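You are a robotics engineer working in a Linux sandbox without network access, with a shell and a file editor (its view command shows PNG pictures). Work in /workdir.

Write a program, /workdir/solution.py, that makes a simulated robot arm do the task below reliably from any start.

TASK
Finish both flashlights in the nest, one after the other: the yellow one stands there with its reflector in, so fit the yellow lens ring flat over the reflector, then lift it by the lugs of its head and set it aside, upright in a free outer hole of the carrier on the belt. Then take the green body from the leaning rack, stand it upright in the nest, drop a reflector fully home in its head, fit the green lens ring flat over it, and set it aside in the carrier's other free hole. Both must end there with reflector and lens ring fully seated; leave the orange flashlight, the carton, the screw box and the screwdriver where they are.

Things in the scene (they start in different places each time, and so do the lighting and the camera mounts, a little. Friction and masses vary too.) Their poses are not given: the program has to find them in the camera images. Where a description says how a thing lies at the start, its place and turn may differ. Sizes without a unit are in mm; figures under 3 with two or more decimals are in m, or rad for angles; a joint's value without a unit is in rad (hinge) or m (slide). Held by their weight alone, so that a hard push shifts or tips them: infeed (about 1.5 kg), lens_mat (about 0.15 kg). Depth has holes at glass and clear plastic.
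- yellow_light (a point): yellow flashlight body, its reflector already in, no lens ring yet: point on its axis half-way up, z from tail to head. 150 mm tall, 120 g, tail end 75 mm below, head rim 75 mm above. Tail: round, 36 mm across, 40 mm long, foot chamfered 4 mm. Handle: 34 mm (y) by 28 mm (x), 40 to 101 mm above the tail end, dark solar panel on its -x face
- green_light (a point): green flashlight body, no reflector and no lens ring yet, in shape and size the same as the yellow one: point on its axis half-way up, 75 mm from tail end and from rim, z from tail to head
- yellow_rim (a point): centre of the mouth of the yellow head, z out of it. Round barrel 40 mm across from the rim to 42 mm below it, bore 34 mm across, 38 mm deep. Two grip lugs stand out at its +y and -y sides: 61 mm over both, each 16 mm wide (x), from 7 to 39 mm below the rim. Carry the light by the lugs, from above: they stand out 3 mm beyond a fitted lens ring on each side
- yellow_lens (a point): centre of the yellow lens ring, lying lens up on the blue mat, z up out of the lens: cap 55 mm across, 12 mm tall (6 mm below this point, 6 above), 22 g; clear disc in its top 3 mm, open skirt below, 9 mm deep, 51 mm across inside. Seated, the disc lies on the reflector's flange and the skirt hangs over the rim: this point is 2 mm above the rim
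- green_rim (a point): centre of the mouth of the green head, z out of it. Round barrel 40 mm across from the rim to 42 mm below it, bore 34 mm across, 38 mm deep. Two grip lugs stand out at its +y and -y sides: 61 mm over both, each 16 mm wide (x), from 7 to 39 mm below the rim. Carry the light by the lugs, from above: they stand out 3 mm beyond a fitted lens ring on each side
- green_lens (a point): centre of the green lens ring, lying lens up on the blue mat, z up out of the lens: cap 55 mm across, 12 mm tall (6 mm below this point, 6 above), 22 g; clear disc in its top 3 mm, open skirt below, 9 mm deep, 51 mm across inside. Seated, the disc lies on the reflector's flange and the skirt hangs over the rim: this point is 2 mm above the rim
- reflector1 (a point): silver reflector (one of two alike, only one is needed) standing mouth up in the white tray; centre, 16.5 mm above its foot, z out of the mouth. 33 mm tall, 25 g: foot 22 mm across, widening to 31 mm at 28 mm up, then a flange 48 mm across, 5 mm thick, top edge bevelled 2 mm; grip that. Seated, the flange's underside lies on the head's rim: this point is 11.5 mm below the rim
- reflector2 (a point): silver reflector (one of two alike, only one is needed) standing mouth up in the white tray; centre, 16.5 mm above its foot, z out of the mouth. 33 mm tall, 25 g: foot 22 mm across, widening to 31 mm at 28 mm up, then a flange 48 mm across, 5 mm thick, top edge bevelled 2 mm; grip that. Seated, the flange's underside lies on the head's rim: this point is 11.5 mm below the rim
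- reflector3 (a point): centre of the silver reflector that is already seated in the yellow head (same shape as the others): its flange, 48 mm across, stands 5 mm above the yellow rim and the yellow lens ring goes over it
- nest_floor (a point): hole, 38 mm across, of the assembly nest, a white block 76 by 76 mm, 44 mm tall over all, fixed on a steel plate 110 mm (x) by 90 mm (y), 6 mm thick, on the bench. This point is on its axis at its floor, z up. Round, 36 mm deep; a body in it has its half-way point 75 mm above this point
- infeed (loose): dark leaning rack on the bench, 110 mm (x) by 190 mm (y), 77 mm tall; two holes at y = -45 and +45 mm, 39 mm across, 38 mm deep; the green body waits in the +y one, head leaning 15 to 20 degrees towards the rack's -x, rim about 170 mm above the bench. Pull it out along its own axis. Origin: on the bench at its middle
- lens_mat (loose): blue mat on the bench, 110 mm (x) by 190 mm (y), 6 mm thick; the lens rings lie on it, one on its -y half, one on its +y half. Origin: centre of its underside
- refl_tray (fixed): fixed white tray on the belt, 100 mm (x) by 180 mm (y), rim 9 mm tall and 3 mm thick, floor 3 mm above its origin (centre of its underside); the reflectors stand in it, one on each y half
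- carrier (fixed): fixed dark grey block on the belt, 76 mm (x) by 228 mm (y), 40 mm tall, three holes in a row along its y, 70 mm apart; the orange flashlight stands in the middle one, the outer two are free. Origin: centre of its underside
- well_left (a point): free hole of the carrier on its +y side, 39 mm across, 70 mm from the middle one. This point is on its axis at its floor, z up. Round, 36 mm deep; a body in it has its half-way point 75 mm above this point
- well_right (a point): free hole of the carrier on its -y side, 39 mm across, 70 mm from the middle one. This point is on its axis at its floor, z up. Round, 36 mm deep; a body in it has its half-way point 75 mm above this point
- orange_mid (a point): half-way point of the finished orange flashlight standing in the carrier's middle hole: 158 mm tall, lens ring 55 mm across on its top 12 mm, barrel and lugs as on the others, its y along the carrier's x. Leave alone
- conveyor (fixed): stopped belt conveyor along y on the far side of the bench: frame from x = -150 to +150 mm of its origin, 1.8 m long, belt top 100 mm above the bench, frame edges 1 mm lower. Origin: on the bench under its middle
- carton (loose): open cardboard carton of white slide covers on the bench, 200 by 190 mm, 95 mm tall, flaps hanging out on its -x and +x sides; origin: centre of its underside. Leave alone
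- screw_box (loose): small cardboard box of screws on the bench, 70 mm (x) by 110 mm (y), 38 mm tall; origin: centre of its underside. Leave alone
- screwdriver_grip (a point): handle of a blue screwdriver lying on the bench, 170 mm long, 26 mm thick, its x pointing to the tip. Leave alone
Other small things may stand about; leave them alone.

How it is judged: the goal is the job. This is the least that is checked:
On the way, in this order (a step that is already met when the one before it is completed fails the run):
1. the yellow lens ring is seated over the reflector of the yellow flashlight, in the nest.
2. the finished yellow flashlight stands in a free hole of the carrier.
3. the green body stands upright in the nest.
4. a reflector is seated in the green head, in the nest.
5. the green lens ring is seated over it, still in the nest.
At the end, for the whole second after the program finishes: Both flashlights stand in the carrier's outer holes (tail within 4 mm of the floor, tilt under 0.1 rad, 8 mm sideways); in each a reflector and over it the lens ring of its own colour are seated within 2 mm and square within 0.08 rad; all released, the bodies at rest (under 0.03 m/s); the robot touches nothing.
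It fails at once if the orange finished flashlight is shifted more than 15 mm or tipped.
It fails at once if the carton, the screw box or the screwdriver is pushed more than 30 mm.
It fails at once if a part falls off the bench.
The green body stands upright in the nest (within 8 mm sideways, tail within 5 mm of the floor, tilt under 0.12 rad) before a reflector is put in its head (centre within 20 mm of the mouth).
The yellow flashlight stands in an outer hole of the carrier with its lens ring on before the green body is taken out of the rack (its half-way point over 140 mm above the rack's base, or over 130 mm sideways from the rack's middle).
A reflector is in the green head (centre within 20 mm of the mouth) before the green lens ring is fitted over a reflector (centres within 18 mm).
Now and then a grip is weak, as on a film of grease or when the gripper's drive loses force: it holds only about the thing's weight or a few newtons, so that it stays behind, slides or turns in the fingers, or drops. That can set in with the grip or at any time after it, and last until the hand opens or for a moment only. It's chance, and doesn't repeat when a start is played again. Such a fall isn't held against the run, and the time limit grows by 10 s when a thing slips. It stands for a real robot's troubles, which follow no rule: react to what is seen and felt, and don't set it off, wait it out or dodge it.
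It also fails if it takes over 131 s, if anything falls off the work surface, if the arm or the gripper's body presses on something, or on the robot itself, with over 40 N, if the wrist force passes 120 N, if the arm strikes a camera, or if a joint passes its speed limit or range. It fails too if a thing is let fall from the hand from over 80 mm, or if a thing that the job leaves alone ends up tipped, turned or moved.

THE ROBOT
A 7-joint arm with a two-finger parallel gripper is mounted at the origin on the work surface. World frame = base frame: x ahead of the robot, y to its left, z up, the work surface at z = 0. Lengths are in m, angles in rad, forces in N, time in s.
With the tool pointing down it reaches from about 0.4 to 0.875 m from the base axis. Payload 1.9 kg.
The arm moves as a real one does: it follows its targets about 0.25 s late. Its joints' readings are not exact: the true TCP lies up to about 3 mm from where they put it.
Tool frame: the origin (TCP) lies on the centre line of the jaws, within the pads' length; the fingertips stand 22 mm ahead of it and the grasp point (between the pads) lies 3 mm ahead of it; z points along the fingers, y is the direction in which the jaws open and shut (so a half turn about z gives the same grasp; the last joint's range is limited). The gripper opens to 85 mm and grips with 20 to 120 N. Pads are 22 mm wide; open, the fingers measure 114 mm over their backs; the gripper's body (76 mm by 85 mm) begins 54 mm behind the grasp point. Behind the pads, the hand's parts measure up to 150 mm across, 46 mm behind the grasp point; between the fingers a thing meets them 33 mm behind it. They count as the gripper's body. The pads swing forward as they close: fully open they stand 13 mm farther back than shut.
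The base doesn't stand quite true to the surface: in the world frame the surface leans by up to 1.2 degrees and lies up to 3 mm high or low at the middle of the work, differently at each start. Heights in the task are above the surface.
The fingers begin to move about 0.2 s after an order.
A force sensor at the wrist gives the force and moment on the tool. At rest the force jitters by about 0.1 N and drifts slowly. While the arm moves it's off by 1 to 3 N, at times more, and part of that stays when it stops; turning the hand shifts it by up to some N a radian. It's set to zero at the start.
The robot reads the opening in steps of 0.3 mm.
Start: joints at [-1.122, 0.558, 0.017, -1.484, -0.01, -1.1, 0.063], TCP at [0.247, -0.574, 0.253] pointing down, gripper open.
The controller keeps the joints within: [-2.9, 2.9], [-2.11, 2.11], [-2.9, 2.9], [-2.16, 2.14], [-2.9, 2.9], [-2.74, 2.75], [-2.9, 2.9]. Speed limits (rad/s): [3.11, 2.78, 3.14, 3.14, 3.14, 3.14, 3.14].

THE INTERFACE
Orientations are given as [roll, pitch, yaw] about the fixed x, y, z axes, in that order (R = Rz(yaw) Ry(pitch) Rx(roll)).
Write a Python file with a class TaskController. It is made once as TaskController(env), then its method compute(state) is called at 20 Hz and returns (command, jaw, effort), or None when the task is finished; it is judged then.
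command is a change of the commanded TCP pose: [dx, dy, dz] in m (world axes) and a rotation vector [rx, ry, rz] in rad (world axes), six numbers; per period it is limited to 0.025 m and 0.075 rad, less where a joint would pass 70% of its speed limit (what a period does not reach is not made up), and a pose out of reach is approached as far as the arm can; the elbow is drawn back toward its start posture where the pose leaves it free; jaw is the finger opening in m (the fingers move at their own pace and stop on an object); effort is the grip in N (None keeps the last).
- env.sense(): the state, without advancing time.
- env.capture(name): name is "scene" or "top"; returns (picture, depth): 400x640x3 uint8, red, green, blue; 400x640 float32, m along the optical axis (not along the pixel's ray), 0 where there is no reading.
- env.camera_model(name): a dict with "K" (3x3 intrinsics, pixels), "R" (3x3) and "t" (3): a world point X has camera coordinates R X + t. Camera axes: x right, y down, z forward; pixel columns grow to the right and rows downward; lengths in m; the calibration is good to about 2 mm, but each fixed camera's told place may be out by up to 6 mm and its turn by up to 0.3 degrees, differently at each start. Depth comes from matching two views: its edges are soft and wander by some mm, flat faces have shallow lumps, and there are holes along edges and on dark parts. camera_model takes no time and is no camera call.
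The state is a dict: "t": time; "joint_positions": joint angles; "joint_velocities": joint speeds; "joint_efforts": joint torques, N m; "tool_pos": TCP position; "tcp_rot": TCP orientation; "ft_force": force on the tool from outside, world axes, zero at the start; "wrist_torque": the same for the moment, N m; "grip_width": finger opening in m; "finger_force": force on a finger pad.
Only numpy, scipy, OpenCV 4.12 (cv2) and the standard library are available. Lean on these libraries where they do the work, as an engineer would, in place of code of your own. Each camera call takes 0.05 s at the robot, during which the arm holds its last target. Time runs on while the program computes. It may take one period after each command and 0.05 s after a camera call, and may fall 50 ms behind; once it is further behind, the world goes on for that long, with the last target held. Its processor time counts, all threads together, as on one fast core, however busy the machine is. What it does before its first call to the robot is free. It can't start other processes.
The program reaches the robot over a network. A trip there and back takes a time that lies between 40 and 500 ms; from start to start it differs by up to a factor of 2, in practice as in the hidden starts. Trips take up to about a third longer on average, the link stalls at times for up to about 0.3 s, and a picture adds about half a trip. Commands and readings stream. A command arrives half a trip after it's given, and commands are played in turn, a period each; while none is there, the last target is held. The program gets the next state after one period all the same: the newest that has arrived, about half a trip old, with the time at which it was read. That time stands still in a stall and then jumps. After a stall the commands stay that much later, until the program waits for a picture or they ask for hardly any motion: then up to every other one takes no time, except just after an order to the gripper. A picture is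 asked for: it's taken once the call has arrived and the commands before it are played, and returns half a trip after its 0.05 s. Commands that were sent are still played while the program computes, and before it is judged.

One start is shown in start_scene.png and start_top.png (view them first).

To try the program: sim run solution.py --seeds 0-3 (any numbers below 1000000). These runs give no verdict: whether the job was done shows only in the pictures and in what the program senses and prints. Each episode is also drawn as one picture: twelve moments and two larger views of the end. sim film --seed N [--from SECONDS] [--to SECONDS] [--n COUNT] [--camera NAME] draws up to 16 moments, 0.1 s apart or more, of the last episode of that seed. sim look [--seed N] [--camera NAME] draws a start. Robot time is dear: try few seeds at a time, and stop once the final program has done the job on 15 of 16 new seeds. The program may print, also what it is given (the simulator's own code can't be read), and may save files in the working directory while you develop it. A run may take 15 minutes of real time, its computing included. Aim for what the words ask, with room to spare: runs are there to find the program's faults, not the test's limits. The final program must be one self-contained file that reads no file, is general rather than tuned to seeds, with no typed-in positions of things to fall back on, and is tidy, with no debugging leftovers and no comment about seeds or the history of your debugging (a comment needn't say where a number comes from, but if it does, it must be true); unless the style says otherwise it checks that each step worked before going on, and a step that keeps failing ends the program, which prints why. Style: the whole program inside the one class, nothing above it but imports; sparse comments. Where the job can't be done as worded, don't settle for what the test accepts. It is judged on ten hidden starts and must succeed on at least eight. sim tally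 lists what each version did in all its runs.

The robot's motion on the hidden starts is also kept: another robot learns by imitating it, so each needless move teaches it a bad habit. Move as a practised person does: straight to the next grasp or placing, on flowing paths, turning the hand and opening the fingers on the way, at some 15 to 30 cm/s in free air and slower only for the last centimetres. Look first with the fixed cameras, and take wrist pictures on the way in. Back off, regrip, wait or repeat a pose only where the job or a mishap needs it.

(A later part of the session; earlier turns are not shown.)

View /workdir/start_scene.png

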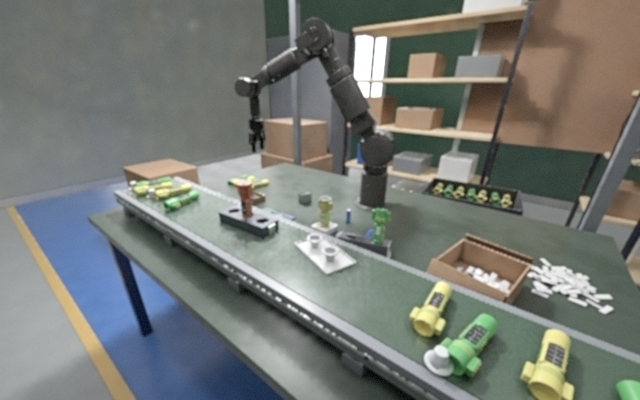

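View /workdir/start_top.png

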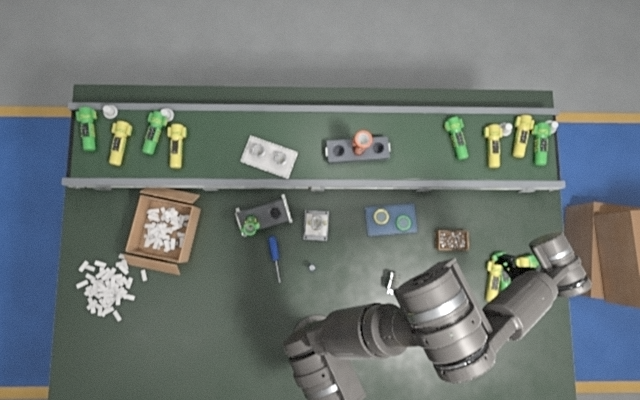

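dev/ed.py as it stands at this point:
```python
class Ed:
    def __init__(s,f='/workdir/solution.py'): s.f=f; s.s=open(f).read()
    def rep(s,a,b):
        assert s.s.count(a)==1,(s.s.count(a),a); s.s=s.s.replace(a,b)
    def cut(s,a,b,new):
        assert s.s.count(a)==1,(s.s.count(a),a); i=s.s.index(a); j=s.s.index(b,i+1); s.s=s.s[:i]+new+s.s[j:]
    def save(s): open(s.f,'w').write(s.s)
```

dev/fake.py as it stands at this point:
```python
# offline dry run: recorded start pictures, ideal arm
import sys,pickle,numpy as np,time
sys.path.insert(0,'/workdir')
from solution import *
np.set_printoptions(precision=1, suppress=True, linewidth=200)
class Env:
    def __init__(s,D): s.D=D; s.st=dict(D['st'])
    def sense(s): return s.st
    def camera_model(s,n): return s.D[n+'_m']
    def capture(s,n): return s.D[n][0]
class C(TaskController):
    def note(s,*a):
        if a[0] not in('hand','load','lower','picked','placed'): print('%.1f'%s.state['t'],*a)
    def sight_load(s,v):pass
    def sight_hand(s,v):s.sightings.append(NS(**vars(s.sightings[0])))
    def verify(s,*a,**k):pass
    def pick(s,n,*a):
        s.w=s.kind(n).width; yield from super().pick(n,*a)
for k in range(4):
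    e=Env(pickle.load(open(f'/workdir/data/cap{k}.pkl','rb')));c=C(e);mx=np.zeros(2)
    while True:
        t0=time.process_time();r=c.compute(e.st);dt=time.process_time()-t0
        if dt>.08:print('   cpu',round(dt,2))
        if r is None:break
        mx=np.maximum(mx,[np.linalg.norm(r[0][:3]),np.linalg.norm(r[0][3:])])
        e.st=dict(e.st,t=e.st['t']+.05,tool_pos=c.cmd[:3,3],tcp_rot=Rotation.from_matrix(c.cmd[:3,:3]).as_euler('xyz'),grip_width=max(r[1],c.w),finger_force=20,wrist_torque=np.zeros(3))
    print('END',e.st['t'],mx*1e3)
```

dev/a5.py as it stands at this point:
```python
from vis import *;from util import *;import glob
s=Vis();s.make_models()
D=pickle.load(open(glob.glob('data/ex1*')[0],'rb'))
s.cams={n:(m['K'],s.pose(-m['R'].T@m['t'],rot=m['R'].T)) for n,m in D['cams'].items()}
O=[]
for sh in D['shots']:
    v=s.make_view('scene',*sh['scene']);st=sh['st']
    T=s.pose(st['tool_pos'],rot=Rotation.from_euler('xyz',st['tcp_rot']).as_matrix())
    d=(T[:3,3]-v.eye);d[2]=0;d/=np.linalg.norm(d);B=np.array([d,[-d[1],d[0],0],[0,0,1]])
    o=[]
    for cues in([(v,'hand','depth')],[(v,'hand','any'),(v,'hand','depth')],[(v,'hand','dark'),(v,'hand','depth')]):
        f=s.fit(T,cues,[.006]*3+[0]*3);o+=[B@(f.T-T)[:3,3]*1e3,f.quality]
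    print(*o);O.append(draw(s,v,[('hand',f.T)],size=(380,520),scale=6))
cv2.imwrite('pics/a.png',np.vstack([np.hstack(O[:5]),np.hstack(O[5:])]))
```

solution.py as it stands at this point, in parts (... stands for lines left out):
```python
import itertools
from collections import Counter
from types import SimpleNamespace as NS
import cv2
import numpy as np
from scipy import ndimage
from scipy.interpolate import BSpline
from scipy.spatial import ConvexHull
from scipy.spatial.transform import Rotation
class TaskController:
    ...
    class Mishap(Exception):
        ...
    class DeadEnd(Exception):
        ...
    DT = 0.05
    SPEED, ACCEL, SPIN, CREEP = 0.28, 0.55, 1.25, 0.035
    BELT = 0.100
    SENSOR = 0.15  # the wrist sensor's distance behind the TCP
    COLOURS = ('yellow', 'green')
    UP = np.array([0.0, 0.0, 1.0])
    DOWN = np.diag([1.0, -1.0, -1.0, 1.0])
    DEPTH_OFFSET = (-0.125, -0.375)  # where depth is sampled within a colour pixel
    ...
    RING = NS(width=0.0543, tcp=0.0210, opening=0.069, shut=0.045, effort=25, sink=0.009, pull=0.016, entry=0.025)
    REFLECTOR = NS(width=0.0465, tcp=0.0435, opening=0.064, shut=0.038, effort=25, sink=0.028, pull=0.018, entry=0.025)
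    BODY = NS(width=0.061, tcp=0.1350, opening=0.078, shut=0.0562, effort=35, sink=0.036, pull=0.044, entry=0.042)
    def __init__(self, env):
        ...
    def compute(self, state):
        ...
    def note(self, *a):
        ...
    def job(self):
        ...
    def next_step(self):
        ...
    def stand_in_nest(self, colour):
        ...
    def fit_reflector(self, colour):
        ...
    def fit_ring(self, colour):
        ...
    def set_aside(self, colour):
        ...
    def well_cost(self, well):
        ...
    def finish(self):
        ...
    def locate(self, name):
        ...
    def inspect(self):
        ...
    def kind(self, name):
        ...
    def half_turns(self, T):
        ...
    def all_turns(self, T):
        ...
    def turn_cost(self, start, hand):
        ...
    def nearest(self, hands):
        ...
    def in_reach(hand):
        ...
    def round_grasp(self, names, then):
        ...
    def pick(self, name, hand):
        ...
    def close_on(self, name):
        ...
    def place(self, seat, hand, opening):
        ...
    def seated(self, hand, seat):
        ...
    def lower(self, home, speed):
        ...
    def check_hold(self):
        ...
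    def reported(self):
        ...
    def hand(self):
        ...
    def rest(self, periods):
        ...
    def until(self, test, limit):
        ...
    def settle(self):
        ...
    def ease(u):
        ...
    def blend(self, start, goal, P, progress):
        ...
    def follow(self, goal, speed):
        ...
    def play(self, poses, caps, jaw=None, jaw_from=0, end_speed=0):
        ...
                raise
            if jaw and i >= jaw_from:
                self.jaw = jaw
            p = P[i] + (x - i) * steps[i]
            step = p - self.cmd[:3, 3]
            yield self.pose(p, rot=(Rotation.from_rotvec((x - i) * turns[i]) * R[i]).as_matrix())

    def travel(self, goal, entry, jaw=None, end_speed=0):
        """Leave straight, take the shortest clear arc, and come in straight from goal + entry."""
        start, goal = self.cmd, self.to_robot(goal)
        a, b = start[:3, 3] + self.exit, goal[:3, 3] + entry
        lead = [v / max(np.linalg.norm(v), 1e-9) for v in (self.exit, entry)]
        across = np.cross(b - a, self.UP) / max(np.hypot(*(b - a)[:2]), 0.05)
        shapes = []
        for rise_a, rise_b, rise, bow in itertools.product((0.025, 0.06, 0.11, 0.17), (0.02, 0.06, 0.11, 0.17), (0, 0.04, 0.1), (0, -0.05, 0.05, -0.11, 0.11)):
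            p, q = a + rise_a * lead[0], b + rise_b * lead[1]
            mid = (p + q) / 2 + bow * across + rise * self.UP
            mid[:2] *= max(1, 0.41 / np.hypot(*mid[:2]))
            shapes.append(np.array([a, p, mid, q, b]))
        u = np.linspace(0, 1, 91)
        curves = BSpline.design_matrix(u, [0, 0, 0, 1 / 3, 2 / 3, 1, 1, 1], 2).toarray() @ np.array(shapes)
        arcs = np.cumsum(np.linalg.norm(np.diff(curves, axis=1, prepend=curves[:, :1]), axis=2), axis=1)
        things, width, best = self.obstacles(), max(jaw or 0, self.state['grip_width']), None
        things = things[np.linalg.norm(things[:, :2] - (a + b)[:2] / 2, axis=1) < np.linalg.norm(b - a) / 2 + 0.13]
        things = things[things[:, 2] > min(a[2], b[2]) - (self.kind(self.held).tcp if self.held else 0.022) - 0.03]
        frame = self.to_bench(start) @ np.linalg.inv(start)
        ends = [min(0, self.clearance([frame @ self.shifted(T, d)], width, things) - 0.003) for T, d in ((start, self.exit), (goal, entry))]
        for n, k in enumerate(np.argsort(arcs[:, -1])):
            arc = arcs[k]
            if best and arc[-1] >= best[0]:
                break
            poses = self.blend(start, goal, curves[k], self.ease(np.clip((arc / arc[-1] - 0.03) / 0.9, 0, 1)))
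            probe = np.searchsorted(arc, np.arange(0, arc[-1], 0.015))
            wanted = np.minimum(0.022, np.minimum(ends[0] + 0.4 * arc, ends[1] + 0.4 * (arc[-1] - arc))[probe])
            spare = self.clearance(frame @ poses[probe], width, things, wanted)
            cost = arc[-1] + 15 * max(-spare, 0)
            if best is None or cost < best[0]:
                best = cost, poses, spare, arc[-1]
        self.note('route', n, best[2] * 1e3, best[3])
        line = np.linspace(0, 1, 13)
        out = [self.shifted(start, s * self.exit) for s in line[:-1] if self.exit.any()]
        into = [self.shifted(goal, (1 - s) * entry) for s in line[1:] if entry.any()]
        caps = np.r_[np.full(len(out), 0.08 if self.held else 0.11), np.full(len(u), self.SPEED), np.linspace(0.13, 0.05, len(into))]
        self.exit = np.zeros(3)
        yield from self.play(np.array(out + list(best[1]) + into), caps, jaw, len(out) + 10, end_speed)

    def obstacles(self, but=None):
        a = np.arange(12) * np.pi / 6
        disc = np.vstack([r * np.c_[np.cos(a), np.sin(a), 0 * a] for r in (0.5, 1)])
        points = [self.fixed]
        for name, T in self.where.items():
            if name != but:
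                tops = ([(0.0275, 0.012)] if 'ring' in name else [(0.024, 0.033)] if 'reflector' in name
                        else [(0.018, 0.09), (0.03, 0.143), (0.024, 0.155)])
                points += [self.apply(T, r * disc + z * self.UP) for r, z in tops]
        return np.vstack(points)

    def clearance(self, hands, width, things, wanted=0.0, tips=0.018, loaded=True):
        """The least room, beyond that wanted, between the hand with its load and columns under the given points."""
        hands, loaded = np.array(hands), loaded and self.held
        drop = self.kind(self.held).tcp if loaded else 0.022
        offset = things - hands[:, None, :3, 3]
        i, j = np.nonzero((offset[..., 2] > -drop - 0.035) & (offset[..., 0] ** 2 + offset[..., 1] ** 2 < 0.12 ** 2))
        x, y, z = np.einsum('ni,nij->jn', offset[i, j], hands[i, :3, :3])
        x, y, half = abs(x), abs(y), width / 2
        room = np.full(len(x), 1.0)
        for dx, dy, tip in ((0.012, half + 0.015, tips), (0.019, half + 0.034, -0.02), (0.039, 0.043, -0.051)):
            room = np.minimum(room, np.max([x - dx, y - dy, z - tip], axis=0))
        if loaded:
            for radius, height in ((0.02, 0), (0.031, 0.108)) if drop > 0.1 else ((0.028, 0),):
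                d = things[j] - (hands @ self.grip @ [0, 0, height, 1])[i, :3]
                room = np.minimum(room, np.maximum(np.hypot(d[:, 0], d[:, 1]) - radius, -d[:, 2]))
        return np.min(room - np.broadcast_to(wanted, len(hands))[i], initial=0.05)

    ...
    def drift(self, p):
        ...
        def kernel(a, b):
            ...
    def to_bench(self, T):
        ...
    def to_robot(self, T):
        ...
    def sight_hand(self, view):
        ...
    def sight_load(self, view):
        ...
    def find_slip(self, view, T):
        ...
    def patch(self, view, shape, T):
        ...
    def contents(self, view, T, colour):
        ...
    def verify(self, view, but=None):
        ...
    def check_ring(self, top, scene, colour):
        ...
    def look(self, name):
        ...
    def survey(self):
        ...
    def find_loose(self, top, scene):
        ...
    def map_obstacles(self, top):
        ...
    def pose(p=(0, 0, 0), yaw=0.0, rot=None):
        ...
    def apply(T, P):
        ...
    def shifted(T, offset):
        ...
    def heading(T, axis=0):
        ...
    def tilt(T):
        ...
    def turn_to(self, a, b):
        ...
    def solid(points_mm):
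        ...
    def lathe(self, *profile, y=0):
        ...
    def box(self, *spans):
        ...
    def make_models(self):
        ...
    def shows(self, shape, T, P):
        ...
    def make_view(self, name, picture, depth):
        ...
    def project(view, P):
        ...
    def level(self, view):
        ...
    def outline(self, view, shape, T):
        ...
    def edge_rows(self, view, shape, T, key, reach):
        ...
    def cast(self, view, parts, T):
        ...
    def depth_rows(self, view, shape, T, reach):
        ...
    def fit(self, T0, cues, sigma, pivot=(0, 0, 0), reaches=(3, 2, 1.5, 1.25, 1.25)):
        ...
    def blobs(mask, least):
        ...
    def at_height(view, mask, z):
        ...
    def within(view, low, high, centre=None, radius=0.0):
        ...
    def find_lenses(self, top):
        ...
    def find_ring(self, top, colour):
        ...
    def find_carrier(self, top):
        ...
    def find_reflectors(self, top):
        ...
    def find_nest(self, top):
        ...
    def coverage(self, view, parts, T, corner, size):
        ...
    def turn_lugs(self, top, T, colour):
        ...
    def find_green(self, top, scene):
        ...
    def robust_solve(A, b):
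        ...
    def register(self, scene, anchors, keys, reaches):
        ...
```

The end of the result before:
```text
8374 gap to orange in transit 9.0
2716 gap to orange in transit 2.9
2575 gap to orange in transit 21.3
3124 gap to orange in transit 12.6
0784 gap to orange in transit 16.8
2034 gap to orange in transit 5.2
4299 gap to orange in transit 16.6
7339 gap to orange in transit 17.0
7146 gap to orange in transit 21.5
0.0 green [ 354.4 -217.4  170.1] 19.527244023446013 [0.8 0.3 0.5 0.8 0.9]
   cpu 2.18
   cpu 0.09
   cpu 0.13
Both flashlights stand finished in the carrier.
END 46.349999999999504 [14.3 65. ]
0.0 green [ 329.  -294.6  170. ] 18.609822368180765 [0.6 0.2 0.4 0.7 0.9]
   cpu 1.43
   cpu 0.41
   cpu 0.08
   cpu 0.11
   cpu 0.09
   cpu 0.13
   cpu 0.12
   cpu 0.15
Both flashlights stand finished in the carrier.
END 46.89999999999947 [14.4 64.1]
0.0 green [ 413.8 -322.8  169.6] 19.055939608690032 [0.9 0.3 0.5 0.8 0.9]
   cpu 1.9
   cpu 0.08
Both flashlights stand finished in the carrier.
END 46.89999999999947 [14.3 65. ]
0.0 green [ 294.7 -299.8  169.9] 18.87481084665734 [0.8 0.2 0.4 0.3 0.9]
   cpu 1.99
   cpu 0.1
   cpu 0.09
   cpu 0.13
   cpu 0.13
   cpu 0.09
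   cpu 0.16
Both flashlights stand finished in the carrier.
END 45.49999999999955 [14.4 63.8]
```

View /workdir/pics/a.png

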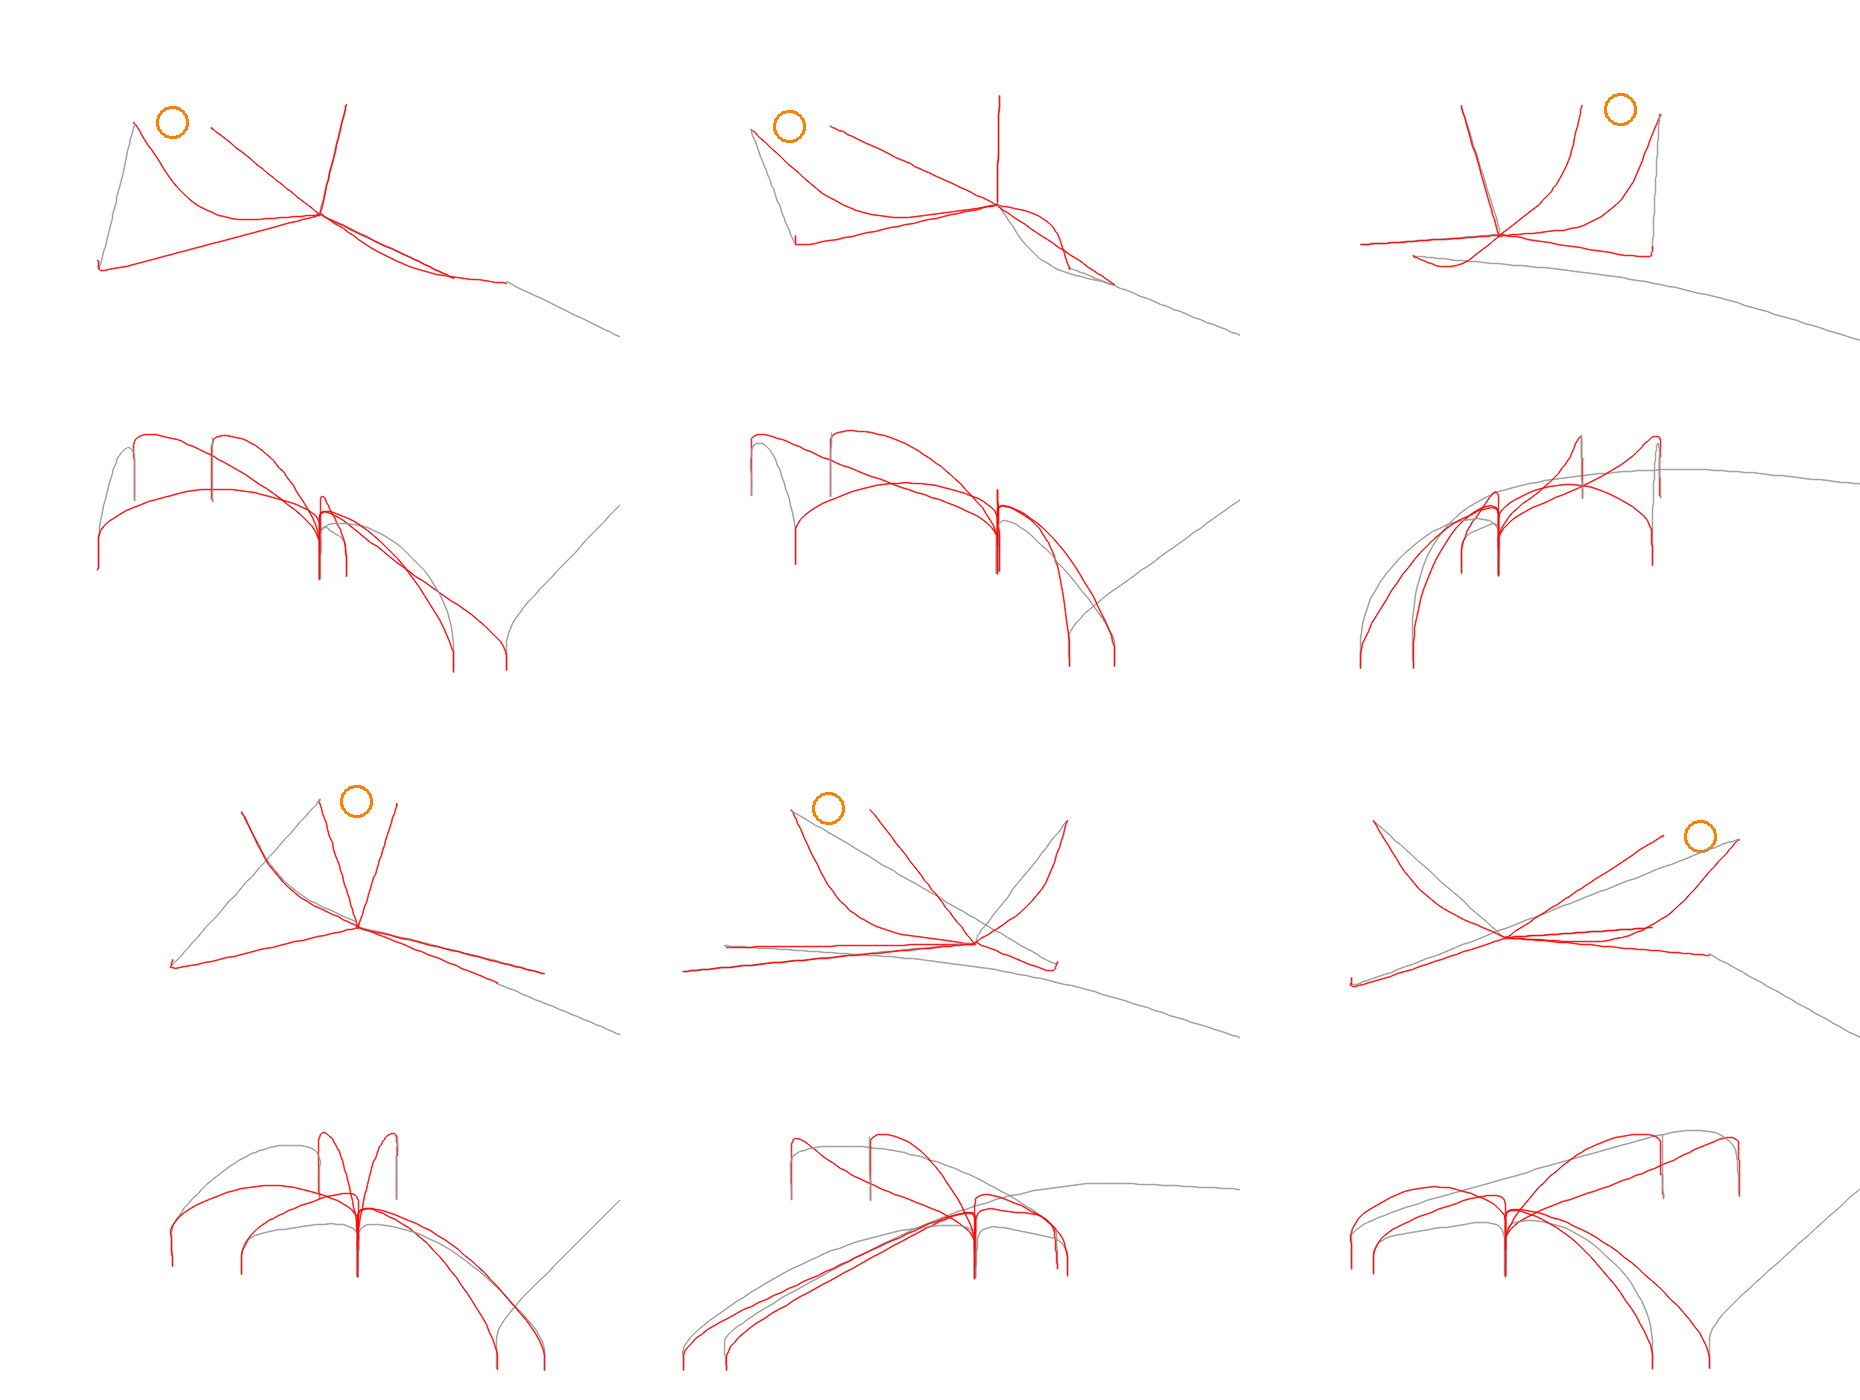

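```bash
cd /workdir/dev; python3 - <<'E'
from ed import Ed
e=Ed()
e.cut("    def travel(self","    def obstacles",'''    def travel(self, goal, entry, jaw=None, end_speed=0):
        """Leave straight along self.exit, cross on an arc, and come in straight from goal + entry."""
        start, goal = self.cmd, self.to_robot(goal)
        arc = self.route(start, self.exit, goal, entry, max(jaw or 0, self.state['grip_width']))
        line = np.linspace(0, 1, 13)
        out = [self.shifted(start, s * self.exit) for s in line[:-1] if self.exit.any()]
        into = [self.shifted(goal, (1 - s) * entry) for s in line[1:] if entry.any()]
        caps = np.r_[np.full(len(out), 0.08 if self.held else 0.11), np.full(len(arc), self.SPEED),
                     np.linspace(0.13, 0.05, len(into))]
        self.exit = np.zeros(3)
        yield from self.play(np.array(out + list(arc) + into), caps, jaw, len(out) + 10, end_speed)

    def route(self, start, leave, goal, entry, width):
        """The shortest of a family of arcs that keeps clear of everything."""
        start, goal = self.shifted(start, leave), self.shifted(goal, entry)
        a, b = start[:3, 3], goal[:3, 3]
        lead = [v / max(np.linalg.norm(v), 1e-9) for v in (leave, entry)]
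        across = np.cross(b - a, self.UP) / max(np.hypot(*(b - a)[:2]), 0.05)
        bows = [(0.5, 0)] + [(along, s * bow) for along, bow in ((0.5, 0.05), (0.5, 0.11), (0.85, 0.07), (0.9, 0.12))
                             for s in (-1, 1)]
        shapes = []
        for rise_a, rise_b, rise, (along, bow) in itertools.product(
                (0.025, 0.06, 0.11, 0.17), (0.02, 0.06, 0.11, 0.17), (0, 0.04, 0.1), bows):
            p, q = a + rise_a * lead[0], b + rise_b * lead[1]
            mid = p + along * (q - p) + bow * across + rise * self.UP
            mid[:2] *= max(1, 0.41 / np.hypot(*mid[:2]))
            shapes.append([a, p, mid, q, b])
        basis = BSpline.design_matrix(np.linspace(0, 1, 91), [0, 0, 0, 1 / 3, 2 / 3, 1, 1, 1], 2).toarray()
        curves = basis @ np.array(shapes)
        arcs = np.cumsum(np.linalg.norm(np.diff(curves, axis=1, prepend=curves[:, :1]), axis=2), axis=1)

        things = self.obstacles()
        things = things[np.linalg.norm(things[:, :2] - (a + b)[:2] / 2, axis=1) < np.linalg.norm(b - a) / 2 + 0.13]
        things = things[things[:, 2] > min(a[2], b[2]) - (self.kind(self.held).tcp if self.held else 0.022) - 0.03]
        frame = self.to_bench(start) @ np.linalg.inv(start)
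        ends = [min(0, self.clearance([frame @ T], width, things) - 0.003) for T in (start, goal)]
        best, least, in_the_way = None, np.inf, []
        for k in np.argsort(arcs[:, -1]):
            arc = arcs[k]
            if arc[-1] >= least:
                break
            poses = self.blend(start, goal, curves[k], self.ease(np.clip((arc / arc[-1] - 0.03) / 0.9, 0, 1)))
            probe = np.searchsorted(arc, np.arange(0, arc[-1], 0.015))
            wanted = np.minimum(0.02, np.minimum(ends[0] + 0.4 * arc, ends[1] + 0.4 * (arc[-1] - arc))[probe])
            # What blocked earlier arcs is tried first, which rules most arcs out cheaply.
            for points in (things[in_the_way], things):
                gaps = self.gaps(frame @ poses[probe], width, points, wanted)
                cost = arc[-1] - 20 * gaps.min(initial=0)
                if cost >= least:
                    break
            else:
                best, least = poses, cost
                self.spare = gaps.min(initial=1), arc[-1]
            if points is things and len(things):
                in_the_way.append(gaps.argmin())
        self.note('route', len(in_the_way), self.spare[0] * 1e3, self.spare[1])
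        return best

''')
e.rep("(0.024, 0.155)]","(0.0275, 0.157)]")
e.cut("    def clearance(self","        hands, loaded =",'''    def clearance(self, hands, width, things, **options):
        return self.gaps(hands, width, things, **options).min(initial=0.05)

    def gaps(self, hands, width, things, wanted=0.0, tips=0.018, loaded=True):
        """Per point: the room, beyond that wanted, between a column under it and the hand with its load."""
''')
e.rep("        return np.min(room - np.broadcast_to(wanted, len(hands))[i], initial=0.05)\n","""        gaps = np.full(offset.shape[:2], 0.05)
        gaps[i, j] = room - np.broadcast_to(wanted, len(hands))[i]
        return gaps.min(0)
""")
e.save()
s=open('fake.py').read()
s=s.replace("for k in range(4):\n    e=Env(pickle.load(open(f'/workdir/data/cap{k}.pkl','rb')))","""import glob
st0=pickle.load(open('/workdir/data/cap0.pkl','rb'))['st']
for f in sorted(glob.glob('/workdir/data/run_*')):
    R=pickle.load(open(f,'rb'));print(f[-8:-4]);gap=9
    e=Env(dict(st=st0,top=[R['shots'][0]['shot']],scene=[R['shots'][1]['shot']],top_m=R['models']['top'],scene_m=R['models']['scene']))""")
s=s.replace("        mx=np.max","""        if c.held in c.COLOURS:
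            tail=(c.hand()@c.grip)[:3,3]
            if tail[2]<.262: gap=min(gap,np.hypot(*(tail-(c.wells[0]+c.wells[1])[:3,3]/2)[:2])-.0475)
        mx=np.max""").replace("mx*1e3)","mx*1e3,'gap %.1f'%(gap*1e3))").replace("dt>.08","dt>.2")
open('fake.py','w').write(s)
E
cd ..; OMP_NUM_THREADS=1 python3 dev/fake.py 2>&1| grep -v -E "survey|room|green|Both" | awk '/route/{printf "%d:%.0f:%.2f ",$3,$4,$5;next}{printf "%s ",$0} /END/{print ""}'
```

```text
0784 5:1:0.99    cpu 0.95 1:0:0.49 4:3:0.46 3:2:0.58 1:3:0.17 1:4:0.28 2:8:0.31 3:3:0.56 1:4:0.56 4:3:0.36 END 48.449999999999385 [14.4 64.8] gap 22.4 
2034 1:31:0.39    cpu 1.12 2:0:0.42 5:0:0.51 3:-0:0.76 4:3:0.32 1:5:0.33 2:7:0.35 8:3:0.35 4:2:0.34 3:0:0.38 END 46.149999999999515 [14.3 65. ] gap 18.1 
2575 10:13:0.93    cpu 0.87 7:-0:0.29 4:3:0.42 4:5:0.29 1:2:0.29 1:4:0.25 1:5:0.27 6:2:0.34 4:1:0.33 2:3:0.33 END 45.19999999999957 [14.4 65.2] gap 22.4 
2716 1:32:0.40    cpu 0.67 4:1:0.29 6:0:0.53 4:4:0.27 3:1:0.40 1:5:0.22 1:3:0.23 4:1:0.33 4:4:0.33 3:2:0.38 END 43.89999999999964 [14.3 65.3] gap 16.1 
2843 1:29:0.34    cpu 0.82 4:8:0.38 6:1:0.40 4:5:0.38 2:2:0.47 1:3:0.30 3:1:0.32 5:0:0.45 3:0:0.45 4:2:0.26 END 43.699999999999655 [14.3 64.9] gap 21.3 
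2863 6:2:0.90    cpu 1.02 6:2:0.30 4:3:0.26 3:4:0.48 3:1:0.39 1:4:0.33 1:9:0.34 6:-0:0.35 4:6:0.35 4:2:0.27 END 45.299999999999564 [14.4 65. ] gap 16.9 
3124 1:32:0.33    cpu 0.84 3:3:0.35 4:4:0.30 3:6:0.43 4:3:0.37 2:5:0.32 1:1:0.32 5:-0:0.41 3:8:0.41 3:4:0.29 END 43.94999999999964 [14.4 65.2] gap 17.9 
4299 9:15:0.99    cpu 0.84 4:4:0.33 3:1:0.35 4:1:0.63 2:0:0.34 1:3:0.27 1:7:0.30 3:2:0.40 4:9:0.41 4:6:0.27 END 46.29999999999951 [14.3 65. ] gap 14.9 
5820 6:20:0.84    cpu 0.73 5:8:0.40 5:-0:0.47 4:2:0.67 3:3:0.28 1:4:0.22 1:4:0.24 3:1:0.46 2:2:0.46 2:0:0.34 END 46.94999999999947 [14.4 63.5] gap 20.7 
7146 4:-0:0.91    cpu 0.8 3:7:0.36 6:4:0.31 3:5:0.38 2:2:0.21 1:3:0.24 1:4:0.26 5:-1:0.42 3:9:0.43 5:4:0.32 END 43.39999999999967 [14.3 65. ] gap 22.5 
7339 14:2:0.88    cpu 1.4 3:6:0.41 2:-0:0.34 3:3:0.44 1:1:0.22 1:6:0.38 1:11:0.39 3:3:0.48 1:0:0.48 3:7:0.33 END 46.89999999999947 [14.3 65. ] gap 21.7 
7833 12:2:1.01    cpu 0.7 4:6:0.38 2:-0:0.36 3:4:0.42 5:1:0.42 1:3:0.26 1:6:0.28 4:1:0.30 3:1:0.31 4:4:0.32 END 45.49999999999955 [14.4 63.8] gap 19.3 
8014 1:27:0.33    cpu 0.65 1:0:0.47 3:4:0.30 4:2:0.47 3:3:0.33 1:6:0.37 1:11:0.37 6:7:0.40 5:8:0.39 2:2:0.33 END 44.49999999999961 [14.3 64. ] gap 20.6 
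8374 1:19:0.32    cpu 1.11 3:9:0.42 6:0:0.45 3:5:0.32 3:3:0.43 1:5:0.22 1:1:0.23 6:3:0.35 5:2:0.34 3:4:0.31 END 42.449999999999726 [14.3 65.5] gap 19.6
```

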